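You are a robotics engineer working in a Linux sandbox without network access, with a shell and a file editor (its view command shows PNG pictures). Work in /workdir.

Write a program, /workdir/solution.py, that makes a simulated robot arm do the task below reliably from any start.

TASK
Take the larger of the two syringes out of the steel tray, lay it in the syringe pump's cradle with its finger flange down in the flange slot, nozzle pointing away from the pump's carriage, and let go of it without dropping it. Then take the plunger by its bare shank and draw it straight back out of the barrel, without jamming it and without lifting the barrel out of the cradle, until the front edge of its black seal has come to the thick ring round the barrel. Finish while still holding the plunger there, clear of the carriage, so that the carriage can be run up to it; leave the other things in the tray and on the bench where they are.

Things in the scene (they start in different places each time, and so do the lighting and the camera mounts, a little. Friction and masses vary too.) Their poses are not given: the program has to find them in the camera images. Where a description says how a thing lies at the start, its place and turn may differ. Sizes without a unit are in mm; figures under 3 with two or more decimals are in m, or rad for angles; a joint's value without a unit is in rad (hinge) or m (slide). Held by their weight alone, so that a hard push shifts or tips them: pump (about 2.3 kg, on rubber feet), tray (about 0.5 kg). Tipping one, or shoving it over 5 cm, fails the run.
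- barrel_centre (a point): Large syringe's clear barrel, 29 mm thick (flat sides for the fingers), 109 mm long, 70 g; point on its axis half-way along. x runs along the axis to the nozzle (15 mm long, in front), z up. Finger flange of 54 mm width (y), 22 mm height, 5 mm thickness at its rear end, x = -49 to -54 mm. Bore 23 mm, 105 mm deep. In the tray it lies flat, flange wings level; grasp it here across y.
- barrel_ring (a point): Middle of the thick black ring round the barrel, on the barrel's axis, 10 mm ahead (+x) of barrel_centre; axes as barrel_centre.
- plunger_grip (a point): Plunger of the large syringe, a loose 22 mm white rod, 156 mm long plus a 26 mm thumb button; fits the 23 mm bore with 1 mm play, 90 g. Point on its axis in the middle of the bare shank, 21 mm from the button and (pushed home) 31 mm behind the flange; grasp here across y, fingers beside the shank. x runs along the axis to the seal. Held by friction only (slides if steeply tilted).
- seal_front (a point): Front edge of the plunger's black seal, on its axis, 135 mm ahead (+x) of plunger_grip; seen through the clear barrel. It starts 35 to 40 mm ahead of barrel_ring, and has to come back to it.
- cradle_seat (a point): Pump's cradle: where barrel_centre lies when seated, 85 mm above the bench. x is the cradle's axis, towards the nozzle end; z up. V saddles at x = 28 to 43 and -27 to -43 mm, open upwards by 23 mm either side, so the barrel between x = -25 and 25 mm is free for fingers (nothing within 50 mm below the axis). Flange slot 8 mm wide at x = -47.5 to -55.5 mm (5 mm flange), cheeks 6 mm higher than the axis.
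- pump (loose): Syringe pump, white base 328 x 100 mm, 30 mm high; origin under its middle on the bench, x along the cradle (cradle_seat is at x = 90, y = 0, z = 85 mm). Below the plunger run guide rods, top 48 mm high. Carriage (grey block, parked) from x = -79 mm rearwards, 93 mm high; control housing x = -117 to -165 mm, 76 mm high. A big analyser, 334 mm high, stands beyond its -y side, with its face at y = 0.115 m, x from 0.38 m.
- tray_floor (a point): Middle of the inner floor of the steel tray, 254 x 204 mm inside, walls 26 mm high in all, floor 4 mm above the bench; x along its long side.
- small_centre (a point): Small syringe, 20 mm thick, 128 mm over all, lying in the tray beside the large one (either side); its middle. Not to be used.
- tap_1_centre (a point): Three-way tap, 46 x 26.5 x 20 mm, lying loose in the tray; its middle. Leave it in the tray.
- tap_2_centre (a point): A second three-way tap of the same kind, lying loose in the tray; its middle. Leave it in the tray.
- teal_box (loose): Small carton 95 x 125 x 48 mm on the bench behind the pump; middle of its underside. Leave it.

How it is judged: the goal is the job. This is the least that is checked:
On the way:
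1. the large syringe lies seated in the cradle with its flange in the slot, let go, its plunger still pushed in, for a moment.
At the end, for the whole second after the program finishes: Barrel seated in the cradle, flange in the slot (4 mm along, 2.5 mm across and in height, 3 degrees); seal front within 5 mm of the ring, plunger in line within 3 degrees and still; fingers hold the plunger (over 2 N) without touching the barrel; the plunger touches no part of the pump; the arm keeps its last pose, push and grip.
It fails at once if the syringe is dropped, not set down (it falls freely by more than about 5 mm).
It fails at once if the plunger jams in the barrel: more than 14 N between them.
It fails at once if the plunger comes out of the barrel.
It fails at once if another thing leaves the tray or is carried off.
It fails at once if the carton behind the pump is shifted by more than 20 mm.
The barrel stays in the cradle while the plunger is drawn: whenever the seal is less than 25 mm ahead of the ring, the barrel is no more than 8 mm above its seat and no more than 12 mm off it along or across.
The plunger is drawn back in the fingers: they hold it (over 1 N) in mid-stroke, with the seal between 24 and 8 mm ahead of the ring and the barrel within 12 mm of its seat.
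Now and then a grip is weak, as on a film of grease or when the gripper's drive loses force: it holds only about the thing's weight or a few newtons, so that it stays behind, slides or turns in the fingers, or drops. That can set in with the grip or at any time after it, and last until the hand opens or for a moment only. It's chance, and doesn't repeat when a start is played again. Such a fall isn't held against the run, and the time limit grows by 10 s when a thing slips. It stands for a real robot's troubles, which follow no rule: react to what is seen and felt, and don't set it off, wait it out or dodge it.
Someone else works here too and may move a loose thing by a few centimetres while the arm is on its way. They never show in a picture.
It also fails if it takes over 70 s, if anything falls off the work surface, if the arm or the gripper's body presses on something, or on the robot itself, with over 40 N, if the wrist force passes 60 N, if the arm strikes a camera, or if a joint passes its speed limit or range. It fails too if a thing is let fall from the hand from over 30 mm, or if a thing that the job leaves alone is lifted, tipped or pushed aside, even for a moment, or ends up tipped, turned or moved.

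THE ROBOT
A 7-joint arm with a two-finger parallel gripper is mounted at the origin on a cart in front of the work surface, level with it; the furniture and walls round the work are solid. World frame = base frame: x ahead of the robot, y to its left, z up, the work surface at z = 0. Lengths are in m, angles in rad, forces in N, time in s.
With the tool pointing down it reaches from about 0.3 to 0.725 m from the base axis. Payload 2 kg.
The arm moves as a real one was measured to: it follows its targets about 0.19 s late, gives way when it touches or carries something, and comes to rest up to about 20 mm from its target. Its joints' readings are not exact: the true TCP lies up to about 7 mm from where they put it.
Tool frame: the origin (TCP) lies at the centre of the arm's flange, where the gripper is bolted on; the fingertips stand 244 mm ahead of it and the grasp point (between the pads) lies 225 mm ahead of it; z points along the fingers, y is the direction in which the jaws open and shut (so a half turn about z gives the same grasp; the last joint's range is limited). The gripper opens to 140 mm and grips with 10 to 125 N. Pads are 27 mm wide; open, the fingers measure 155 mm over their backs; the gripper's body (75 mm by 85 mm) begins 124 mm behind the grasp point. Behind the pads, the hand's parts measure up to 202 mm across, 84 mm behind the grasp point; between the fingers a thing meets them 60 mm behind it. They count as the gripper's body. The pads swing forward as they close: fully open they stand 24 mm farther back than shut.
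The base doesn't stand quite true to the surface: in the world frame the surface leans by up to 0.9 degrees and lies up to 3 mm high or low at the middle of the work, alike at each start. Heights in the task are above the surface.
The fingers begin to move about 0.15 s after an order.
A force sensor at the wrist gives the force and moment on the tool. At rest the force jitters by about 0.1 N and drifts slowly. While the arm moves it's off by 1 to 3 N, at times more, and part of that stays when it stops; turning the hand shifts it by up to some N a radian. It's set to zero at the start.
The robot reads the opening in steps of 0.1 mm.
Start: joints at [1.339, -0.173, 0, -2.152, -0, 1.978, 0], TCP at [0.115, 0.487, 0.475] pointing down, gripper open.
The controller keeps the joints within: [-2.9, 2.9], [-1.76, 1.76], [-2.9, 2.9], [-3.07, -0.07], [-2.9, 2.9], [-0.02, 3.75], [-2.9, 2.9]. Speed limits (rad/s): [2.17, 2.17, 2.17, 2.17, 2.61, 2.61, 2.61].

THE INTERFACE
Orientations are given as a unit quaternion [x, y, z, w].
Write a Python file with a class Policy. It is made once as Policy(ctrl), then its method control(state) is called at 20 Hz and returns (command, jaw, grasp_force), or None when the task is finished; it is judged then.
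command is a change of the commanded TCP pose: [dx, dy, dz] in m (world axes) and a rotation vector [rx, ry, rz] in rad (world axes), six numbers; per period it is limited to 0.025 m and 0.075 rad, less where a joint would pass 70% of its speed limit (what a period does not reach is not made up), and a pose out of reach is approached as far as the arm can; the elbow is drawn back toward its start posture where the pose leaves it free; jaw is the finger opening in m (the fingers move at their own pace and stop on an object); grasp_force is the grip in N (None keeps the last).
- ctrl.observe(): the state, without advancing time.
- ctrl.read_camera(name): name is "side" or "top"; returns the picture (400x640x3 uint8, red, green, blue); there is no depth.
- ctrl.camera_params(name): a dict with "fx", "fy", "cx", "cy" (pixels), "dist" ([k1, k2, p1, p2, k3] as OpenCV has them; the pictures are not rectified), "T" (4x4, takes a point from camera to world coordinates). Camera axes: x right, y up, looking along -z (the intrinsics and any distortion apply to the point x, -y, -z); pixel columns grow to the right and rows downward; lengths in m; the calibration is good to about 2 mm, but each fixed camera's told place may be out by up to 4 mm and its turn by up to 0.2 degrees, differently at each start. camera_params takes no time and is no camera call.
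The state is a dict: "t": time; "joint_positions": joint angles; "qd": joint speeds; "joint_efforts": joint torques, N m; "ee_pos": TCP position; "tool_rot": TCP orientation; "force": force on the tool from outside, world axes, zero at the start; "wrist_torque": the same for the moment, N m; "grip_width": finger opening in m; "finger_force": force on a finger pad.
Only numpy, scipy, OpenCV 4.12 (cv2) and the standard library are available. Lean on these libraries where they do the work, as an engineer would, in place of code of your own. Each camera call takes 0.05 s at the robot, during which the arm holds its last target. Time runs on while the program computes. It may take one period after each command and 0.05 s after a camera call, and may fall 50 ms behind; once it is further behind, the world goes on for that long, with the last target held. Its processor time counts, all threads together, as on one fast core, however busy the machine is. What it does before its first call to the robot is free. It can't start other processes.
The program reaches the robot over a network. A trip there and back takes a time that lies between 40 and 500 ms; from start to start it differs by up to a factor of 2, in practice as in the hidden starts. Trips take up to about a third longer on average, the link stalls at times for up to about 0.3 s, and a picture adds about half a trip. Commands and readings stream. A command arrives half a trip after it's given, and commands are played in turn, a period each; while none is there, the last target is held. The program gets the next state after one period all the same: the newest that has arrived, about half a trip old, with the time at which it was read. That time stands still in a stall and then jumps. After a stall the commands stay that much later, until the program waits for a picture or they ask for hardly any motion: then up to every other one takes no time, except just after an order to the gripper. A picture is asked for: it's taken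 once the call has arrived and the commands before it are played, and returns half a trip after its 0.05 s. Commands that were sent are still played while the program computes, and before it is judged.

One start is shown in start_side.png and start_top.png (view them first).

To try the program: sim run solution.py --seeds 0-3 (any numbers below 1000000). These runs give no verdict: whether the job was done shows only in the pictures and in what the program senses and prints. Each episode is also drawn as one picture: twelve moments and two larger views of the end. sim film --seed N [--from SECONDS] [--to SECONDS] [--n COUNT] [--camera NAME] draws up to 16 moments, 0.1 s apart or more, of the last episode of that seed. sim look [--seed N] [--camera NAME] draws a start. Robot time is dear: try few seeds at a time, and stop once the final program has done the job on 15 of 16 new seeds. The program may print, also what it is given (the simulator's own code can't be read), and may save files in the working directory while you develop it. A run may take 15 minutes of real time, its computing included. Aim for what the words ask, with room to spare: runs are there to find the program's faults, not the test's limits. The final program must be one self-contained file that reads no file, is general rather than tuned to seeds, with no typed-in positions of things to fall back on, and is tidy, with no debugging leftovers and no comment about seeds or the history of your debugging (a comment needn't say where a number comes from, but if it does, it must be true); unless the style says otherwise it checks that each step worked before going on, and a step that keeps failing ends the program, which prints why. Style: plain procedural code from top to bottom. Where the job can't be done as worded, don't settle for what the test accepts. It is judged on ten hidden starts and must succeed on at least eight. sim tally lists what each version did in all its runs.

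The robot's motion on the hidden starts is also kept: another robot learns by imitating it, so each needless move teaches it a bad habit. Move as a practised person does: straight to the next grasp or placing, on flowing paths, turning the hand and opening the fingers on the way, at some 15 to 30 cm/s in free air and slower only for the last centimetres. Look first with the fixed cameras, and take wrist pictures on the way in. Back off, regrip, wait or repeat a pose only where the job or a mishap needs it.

View /workdir/start_side.png

View /workdir/start_top.png

```bash
cd /workdir; ls -la; sim --help; sim run --help; sim look --help; sim film --help; python3 -V; nproc; python3 -c "import matplotlib"
```

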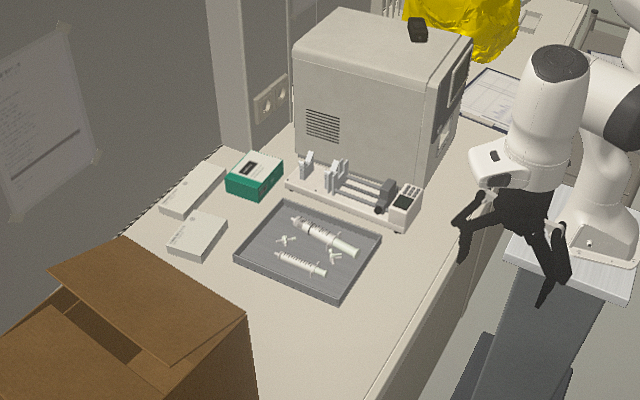

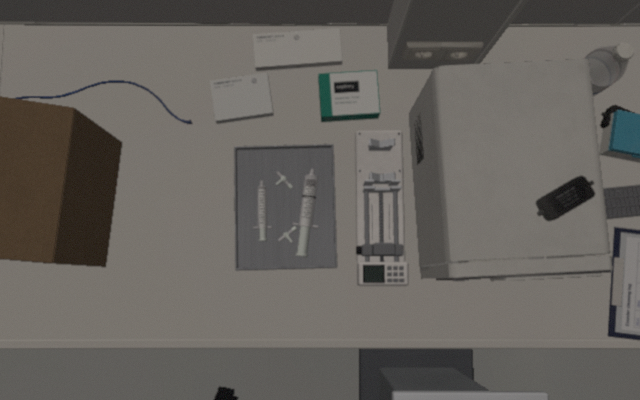

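```text
total 772
drwxr-xr-x  3 agent agent   4096 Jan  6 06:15 .
drwxr-xr-x 23 root  root    4096 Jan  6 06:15 ..
drwxr-xr-x  2 agent agent   4096 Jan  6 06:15 pics
-rw-r--r--  1 agent agent 448740 Jan  1  1970 start_side.png
-rw-r--r--  1 agent agent 327663 Jan  1  1970 start_top.png
usage: sim [-h] {run,look,film,tally} ...

positional arguments:
  {run,look,film,tally}

options:
  -h, --help            show this help message and exit
usage: sim run [-h] [--seeds SEEDS] [--film] program

positional arguments:
  program

options:
  -h, --help     show this help message and exit
  --seeds SEEDS
  --film
usage: sim look [-h] [--seed SEED] [--camera CAMERA]

options:
  -h, --help       show this help message and exit
  --seed SEED
  --camera CAMERA
usage: sim film [-h] [--seed SEED] [--from START] [--to STOP] [--n N]
                [--camera CAMERA]

options:
  -h, --help       show this help message and exit
  --seed SEED
  --from START
  --to STOP
  --n N
  --camera CAMERA
Python 3.13.15
4
Traceback (most recent call last):
  File "<string>", line 1, in <module>
    import matplotlib
ModuleNotFoundError: No module named 'matplotlib'
```

```bash
cd /workdir; mkdir -p d; cat > probe.py <<'E'
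import numpy as np, cv2, pickle, time, os
class Policy:
    def __init__(s, ctrl):
        s.c=ctrl
    def control(s, st):
        c=s.c
        D={'st':st}
        for n in('top','side'):
            D[n]=[c.read_camera(n) for i in range(3)]; D[n+'_p']=c.camera_params(n)
            print(D[n+'_p'])
        print(st, c.observe()['t'])
        pickle.dump(D,open('d/p%d.pk'%(time.time()*1000),'wb'))
        return None
E
sim run probe.py --seeds 0-3; ls -la d pics; sim look --seed 5 --camera top; sim tally
```

```text
seed 0: ran (2.74 s)
  peaks (forces smoothed over 0.04 s; joint_speed as a share of its limit): {'wrist_N': 0.04, 'joint_speed': 0.0}
  printed:
    {'fx': 655.4868576691014, 'fy': 655.4868576691014, 'cx': 318.248195535517, 'cy': 191.9002574012082, 'dist': array([0.0174366, 0.       , 0.       , 0.       , 0.       ]), 'T': array([[ 0.00410546,  0.99463193, -0.10339477,  0.41763142],
           [-0.99998795,  0.00436164,  0.00225173,  0.34361125],
           [ 0.00269062,  0.10338428,  0.99463785,  1.38664186],
           [ 0.        ,  0.        ,  0.        ,  1.        ]])}
    {'fx': 602.1929844029328, 'fy': 602.1929844029328, 'cx': 326.1620711849209, 'cy': 203.95714447818204, 'dist': array([-0.19306626,  0.        ,  0.        ,  0.        ,  0.        ]), 'T': array([[-0.86898535,  0.32818675, -0.37034838,  0.04236325],
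           [-0.49483544, -0.57864508,  0.64831146,  1.17287905],
           [-0.00153303,  0.74663467,  0.66523253,  0.96484444],
           [ 0.        ,  0.        ,  0.        ,  1.        ]])}
    {'t': 0.0, 'joint_positions': array([ 1.33899634e+00, -1.70376090e-01,  7.35587217e-06, -2.15584317e+00,
           -1.99364806e-08,  1.97799579e+00,  7.03228165e-06]), 'qd': array([-0.00306039, -0.00133644, -0.00247413, -0.00017631,  0.0011713 ,
            0.0046958 ,  0.00049992]), 'joint_efforts': array([-3.02689057e-01, -2.62721818e+01, -5.06473190e-01,  2.47453189e+01,
            6.38431328e-01,  2.78812529e+00,  1.23752939e-02]), 'ee_pos': array([0.11477366, 0.48625734, 0.47159112]), 'tool_rot': array([ 0.78412766,  0.62058832, -0.00292883,  0.00231883]), 'force': array([0., 0., 0.]), 'wrist_torque': array([-0.0014155 , -0.0009156 , -0.00212914]), 'finger_force': 0.0, 'grip_width': 0.14005599999999999} 1.375
seed 1: ran (3.04 s)
  peaks (forces smoothed over 0.04 s; joint_speed as a share of its limit): {'wrist_N': 0.04, 'joint_speed': 0.0}
  printed:
    {'fx': 655.4868576691014, 'fy': 655.4868576691014, 'cx': 318.248195535517, 'cy': 191.9002574012082, 'dist': array([0.0174366, 0.       , 0.       , 0.       , 0.       ]), 'T': array([[-0.01923963,  0.99671298, -0.07869609,  0.41984698],
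           [-0.99978971, -0.01862073,  0.00859078,  0.33216363],
           [ 0.00709716,  0.07884483,  0.99686164,  1.38372787],
           [ 0.        ,  0.        ,  0.        ,  1.        ]])}
    {'fx': 602.1929844029328, 'fy': 602.1929844029328, 'cx': 326.1620711849209, 'cy': 203.95714447818204, 'dist': array([-0.19306626,  0.        ,  0.        ,  0.        ,  0.        ]), 'T': array([[-0.87791945,  0.32776859, -0.34903464,  0.06015904],
           [-0.47878755, -0.59416073,  0.64632461,  1.17809467],
           [ 0.00446223,  0.73453439,  0.67855679,  0.98759491],
           [ 0.        ,  0.        ,  0.        ,  1.        ]])}
    {'t': 0.0, 'joint_positions': array([ 1.33900087e+00, -1.70371944e-01,  1.04546021e-06, -2.15584768e+00,
            1.25829963e-06,  1.97800776e+00, -1.91156589e-06]), 'qd': array([-0.00261383, -0.00020234,  0.00335209,  0.0024655 ,  0.00155463,
            0.00237782,  0.00137481]), 'joint_efforts': array([-3.01540769e-01, -2.62636374e+01, -5.02365605e-01,  2.47554900e+01,
            6.46042535e-01,  2.79140693e+00,  1.22415123e-02]), 'ee_pos': array([0.11477478, 0.48625812, 0.47158796]), 'tool_rot': array([ 0.78412557,  0.62059097, -0.00292824,  0.0023169 ]), 'force': array([0., 0., 0.]), 'wrist_torque': array([ 0.00210105, -0.00480711,  0.00142223]), 'finger_force': 0.0, 'grip_width': 0.14005599999999999} 1.675
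seed 2: ran (3.08 s)
  peaks (forces smoothed over 0.04 s; joint_speed as a share of its limit): {'wrist_N': 0.04, 'joint_speed': 0.0}
  printed:
    {'fx': 655.4868576691014, 'fy': 655.4868576691014, 'cx': 318.248195535517, 'cy': 191.9002574012082, 'dist': array([0.0174366, 0.       , 0.       , 0.       , 0.       ]), 'T': array([[-0.0290404 ,  0.99466454, -0.09899042,  0.40468051],
           [-0.99956793, -0.02934703, -0.00164254,  0.32561438],
           [-0.00453885,  0.09889995,  0.99508703,  1.41054751],
           [ 0.        ,  0.        ,  0.        ,  1.        ]])}
    {'fx': 602.1929844029328, 'fy': 602.1929844029328, 'cx': 326.1620711849209, 'cy': 203.95714447818204, 'dist': array([-0.19306626,  0.        ,  0.        ,  0.        ,  0.        ]), 'T': array([[-0.86488255,  0.3345826 , -0.37420937,  0.06462247],
           [-0.5018966 , -0.58949757,  0.6329237 ,  1.17180619],
           [-0.00883026,  0.73521908,  0.67777204,  0.98227973],
           [ 0.        ,  0.        ,  0.        ,  1.        ]])}
    {'t': 0.0, 'joint_positions': array([ 1.33900696e+00, -1.70371789e-01,  3.95570979e-06, -2.15584359e+00,
           -3.66471175e-06,  1.97801139e+00,  1.10402679e-06]), 'qd': array([ 0.00189702,  0.00101608,  0.00188502, -0.00240261,  0.00117765,
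            0.00081964,  0.00043084]), 'joint_efforts': array([-3.02843201e-01, -2.62714802e+01, -5.15135825e-01,  2.47452257e+01,
            6.40772147e-01,  2.78870519e+00,  3.13321894e-03]), 'ee_pos': array([0.11477094, 0.48626024, 0.47159013]), 'tool_rot': array([ 0.78412313,  0.62059408, -0.00292371,  0.00231654]), 'force': array([0., 0., 0.]), 'wrist_torque': array([ 0.00052914,  0.00276057, -0.00150351]), 'finger_force': 0.0, 'grip_width': 0.14005599999999999} 1.7
seed 3: ran (2.58 s)
  peaks (forces smoothed over 0.04 s; joint_speed as a share of its limit): {'wrist_N': 0.04, 'joint_speed': 0.0}
  printed:
    {'fx': 655.4868576691014, 'fy': 655.4868576691014, 'cx': 318.248195535517, 'cy': 191.9002574012082, 'dist': array([0.0174366, 0.       , 0.       , 0.       , 0.       ]), 'T': array([[-0.01259554,  0.9961902 , -0.0862928 ,  0.42010755],
           [-0.99991223, -0.01290306, -0.0030068 ,  0.3250604 ],
           [-0.00410879,  0.08624735,  0.99626528,  1.40570463],
           [ 0.        ,  0.        ,  0.        ,  1.        ]])}
    {'fx': 602.1929844029328, 'fy': 602.1929844029328, 'cx': 326.1620711849209, 'cy': 203.95714447818204, 'dist': array([-0.19306626,  0.        ,  0.        ,  0.        ,  0.        ]), 'T': array([[-0.83967956,  0.38899227, -0.37897659,  0.04218737],
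           [-0.54213201, -0.55912226,  0.627276  ,  1.16845394],
           [ 0.03211127,  0.73216617,  0.6803687 ,  0.97889339],
           [ 0.        ,  0.        ,  0.        ,  1.        ]])}
    {'t': 0.0, 'joint_positions': array([ 1.33900257e+00, -1.70372603e-01, -5.63759774e-07, -2.15584411e+00,
            7.34837050e-06,  1.97800537e+00,  2.53086483e-06]), 'qd': array([ 3.02991871e-04,  1.61877610e-03, -5.47692049e-04, -1.69159381e-03,
           -3.01838293e-04, -1.79824549e-03,  3.26017918e-05]), 'joint_efforts': array([-2.94168449e-01, -2.62678315e+01, -5.10674909e-01,  2.47374225e+01,
            6.40550009e-01,  2.79366455e+00,  1.40247565e-02]), 'ee_pos': array([0.11477446, 0.48625853, 0.47158977]), 'tool_rot': array([ 0.78412767,  0.62058832, -0.00292933,  0.00231404]), 'force': array([0., 0., 0.]), 'wrist_torque': array([-0.00139834, -0.00194395, -0.00297263]), 'finger_force': 0.0, 'grip_width': 0.14005599999999999} 1.225
4 run
d:
total 18024
drwxr-xr-x 2 agent agent    4096 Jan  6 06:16 .
drwxr-xr-x 4 agent agent    4096 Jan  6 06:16 ..
-rw-r--r-- 1 agent agent 4609699 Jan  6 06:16 p1799216167842.pk
-rw-r--r-- 1 agent agent 4609699 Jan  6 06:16 p1799216168060.pk
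-rw-r--r-- 1 agent agent 4609699 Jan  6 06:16 p1799216168093.pk
-rw-r--r-- 1 agent agent 4609699 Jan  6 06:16 p1799216168202.pk

pics:
total 8
drwxr-xr-x 2 agent agent 4096 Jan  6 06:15 .
drwxr-xr-x 4 agent agent 4096 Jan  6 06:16 ..
picture: /workdir/pics/look_1.png
version 1, probe.py: 4 runs, on seeds 0-3; peak wrist force 0 N, highest fall 0 mm, largest shift of a thing to be left alone 0 mm
The program as it stands hasn't run.
```

```bash
cd /workdir; cat > v.py <<'E'
import pickle,glob,cv2,numpy as np
fs=sorted(glob.glob('d/p*.pk'))
T=[];S=[]
for f in fs:
    D=pickle.load(open(f,'rb'))
    t=D['top'][0];s=D['side'][0]
    print(np.std(t.astype(float)-D['top'][1])/1.41,np.std(s.astype(float)-D['side'][1])/1.41,t.mean(),s.mean())
    t=t[110:310,210:430].astype(float); t=np.clip(t*255/np.percentile(t,99.9),0,255).astype(np.uint8)
    T.append(cv2.resize(t,None,fx=4,fy=4,interpolation=cv2.INTER_CUBIC)[:,:,::-1])
    S.append(cv2.resize(s[130:320,215:445],None,fx=4,fy=4,interpolation=cv2.INTER_CUBIC)[:,:,::-1])
cv2.imwrite('pics/T.png',np.vstack([np.hstack(T[:2]),np.hstack(T[2:4])]))
cv2.imwrite('pics/S.png',np.vstack([np.hstack(S[:2]),np.hstack(S[2:4])]))
E
python3 v.py
```

View /workdir/pics/T.png

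View /workdir/pics/S.png

View /workdir/pics/look_1.png

```text
1.442305392801045 2.76321600078052 103.8866171875 120.36166145833333
1.423341086554542 2.7040192667617453 103.96676822916666 126.12239713541666
1.443326968245377 2.6492467542523515 102.7148359375 130.83423958333333
1.4765019667159456 2.618575180982104 105.00120052083334 136.22855078125
```

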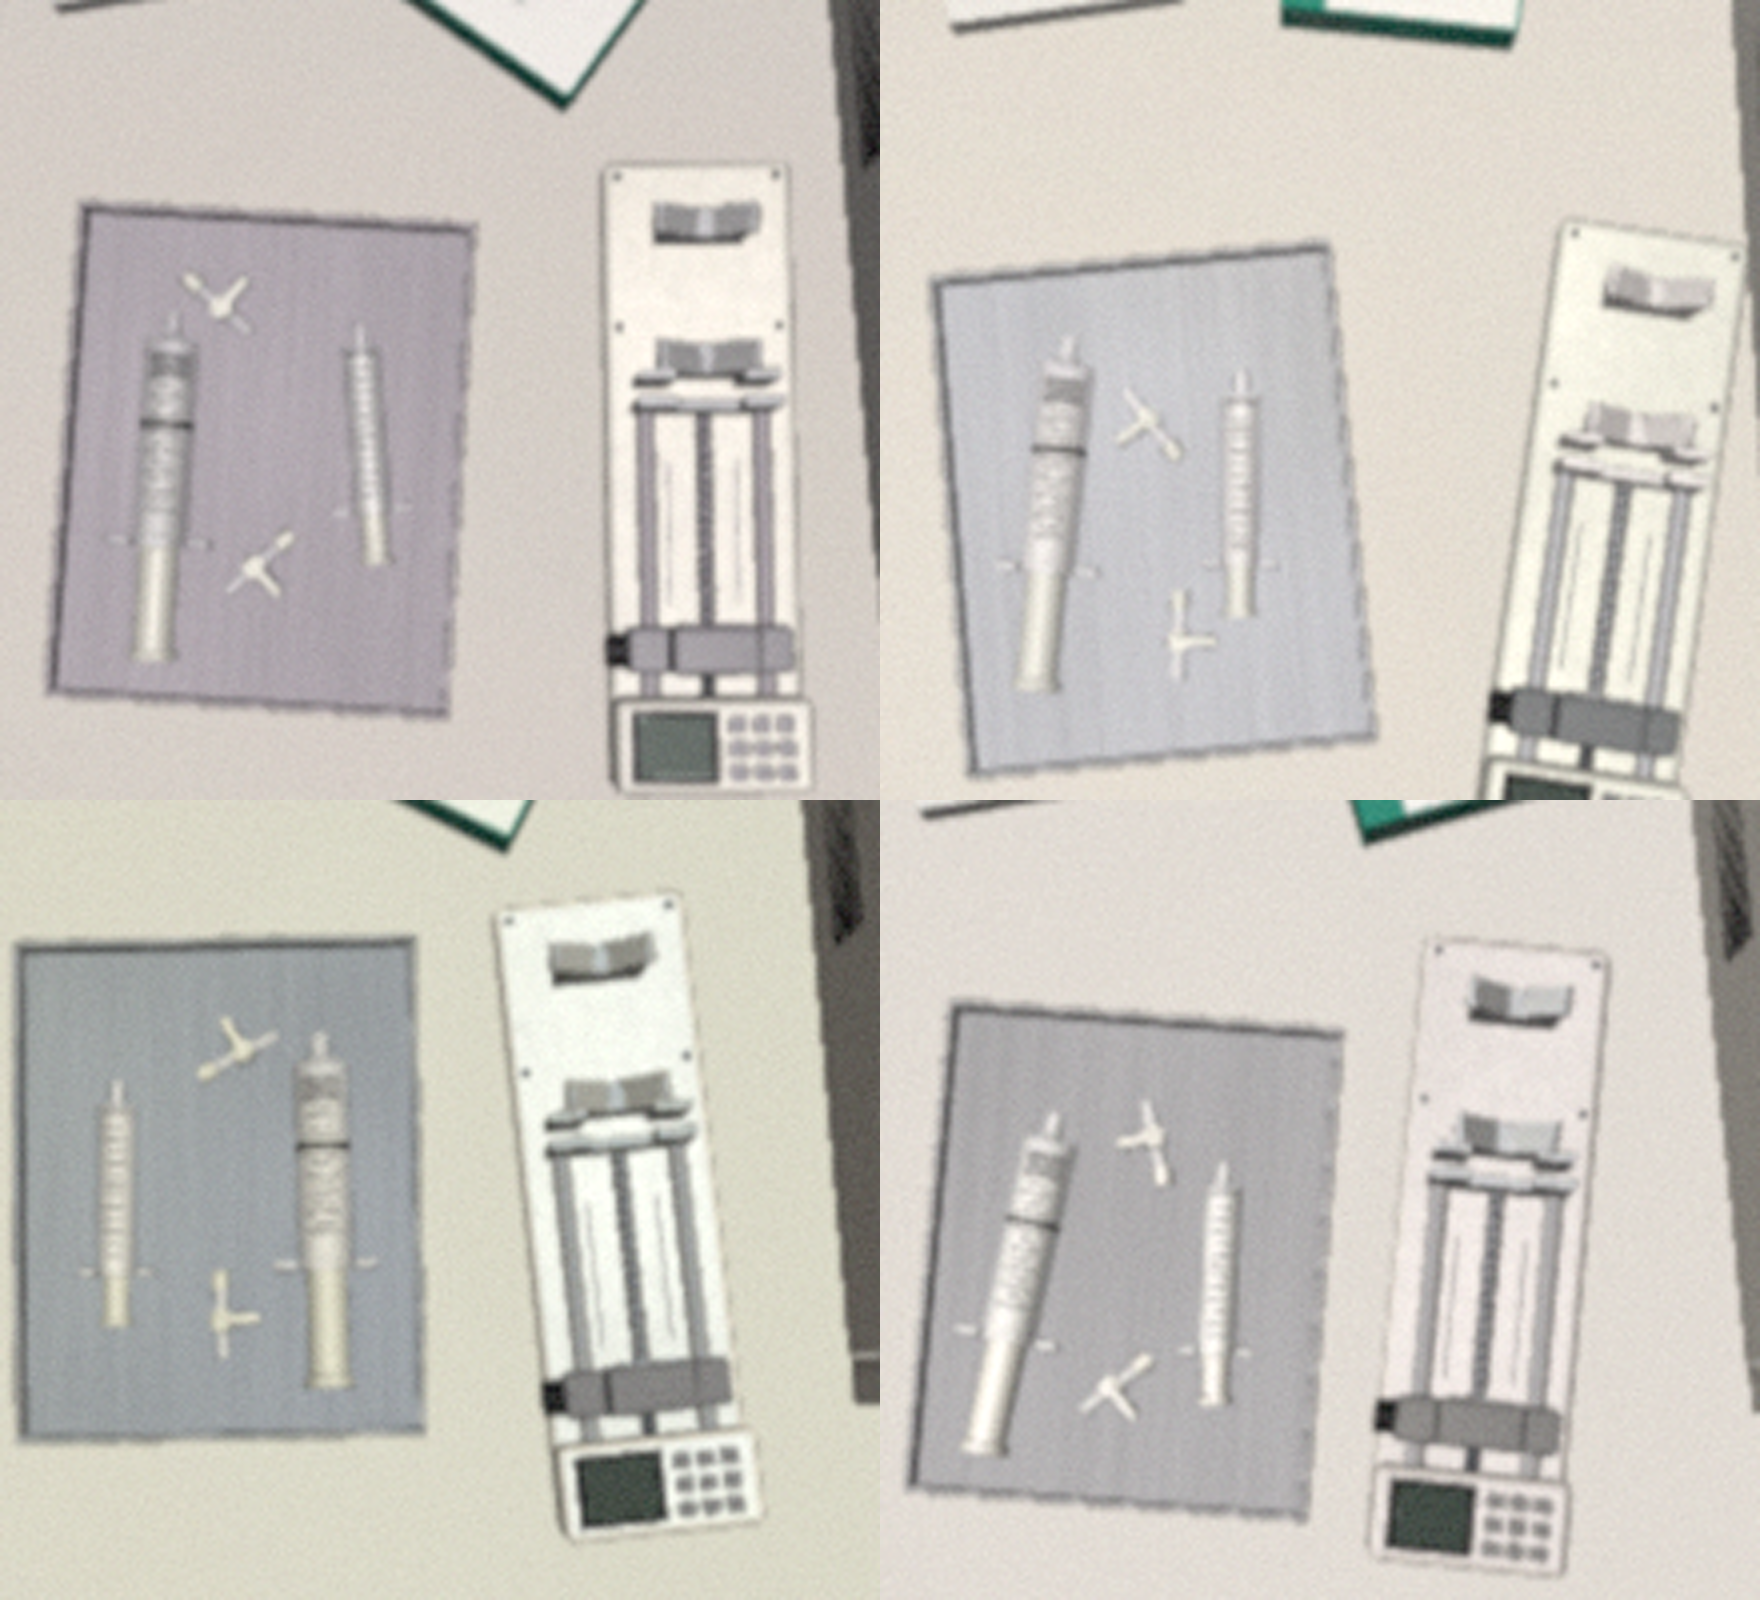

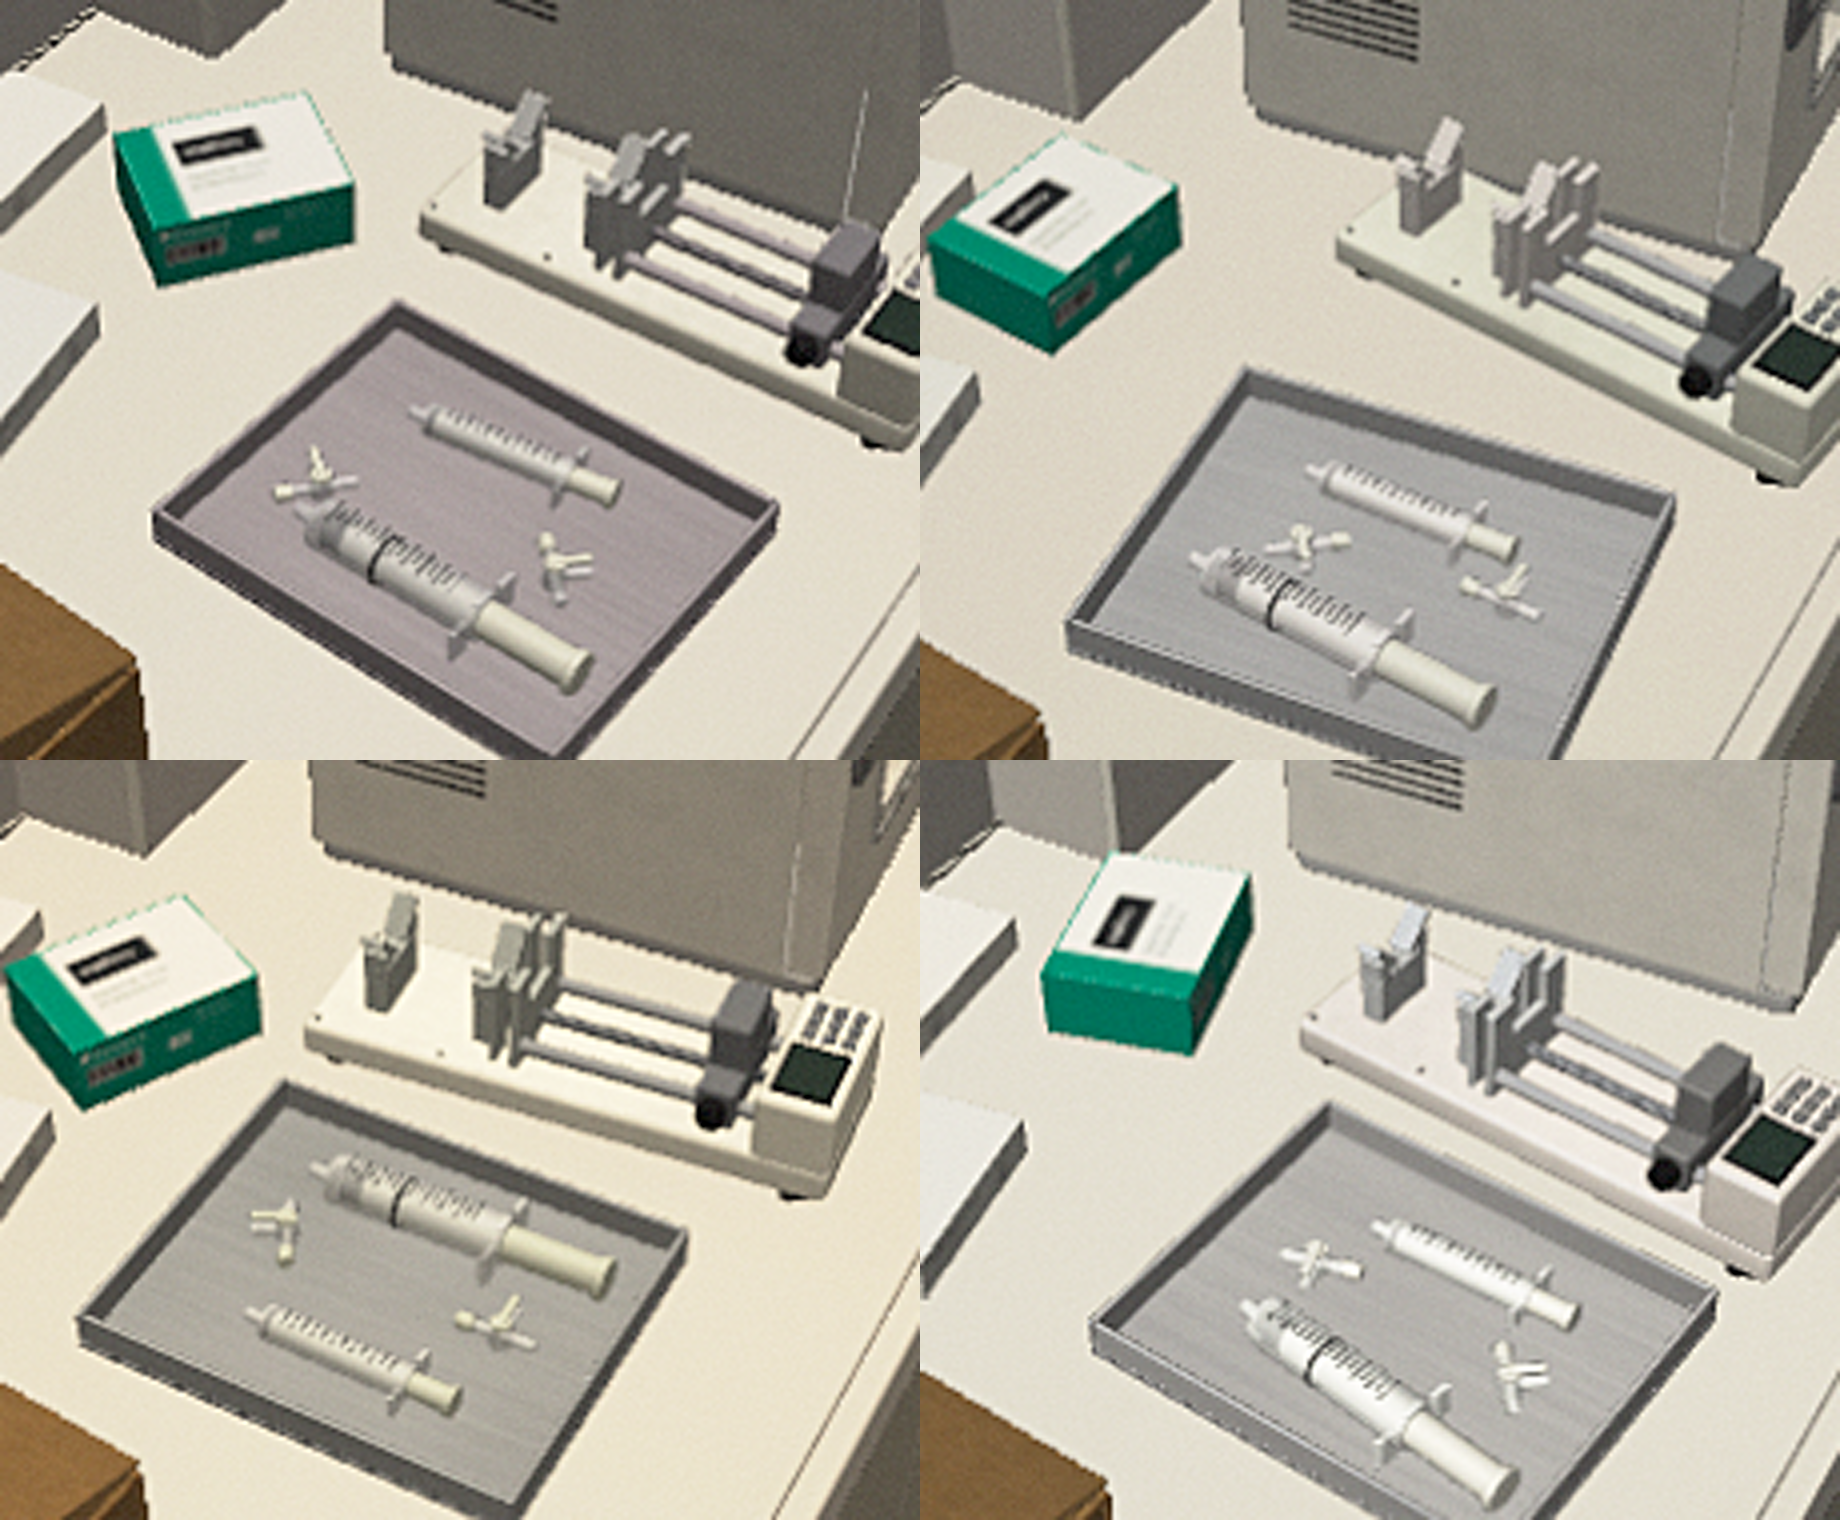

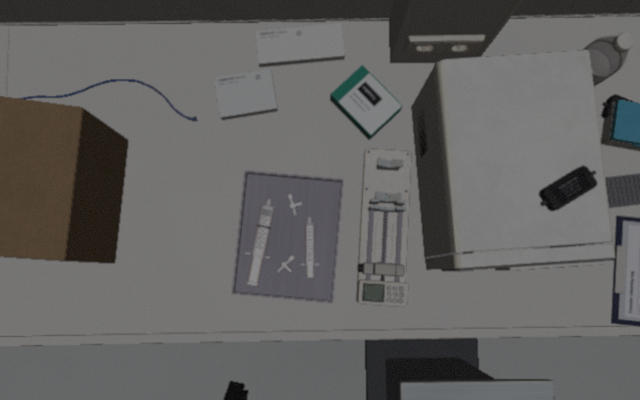

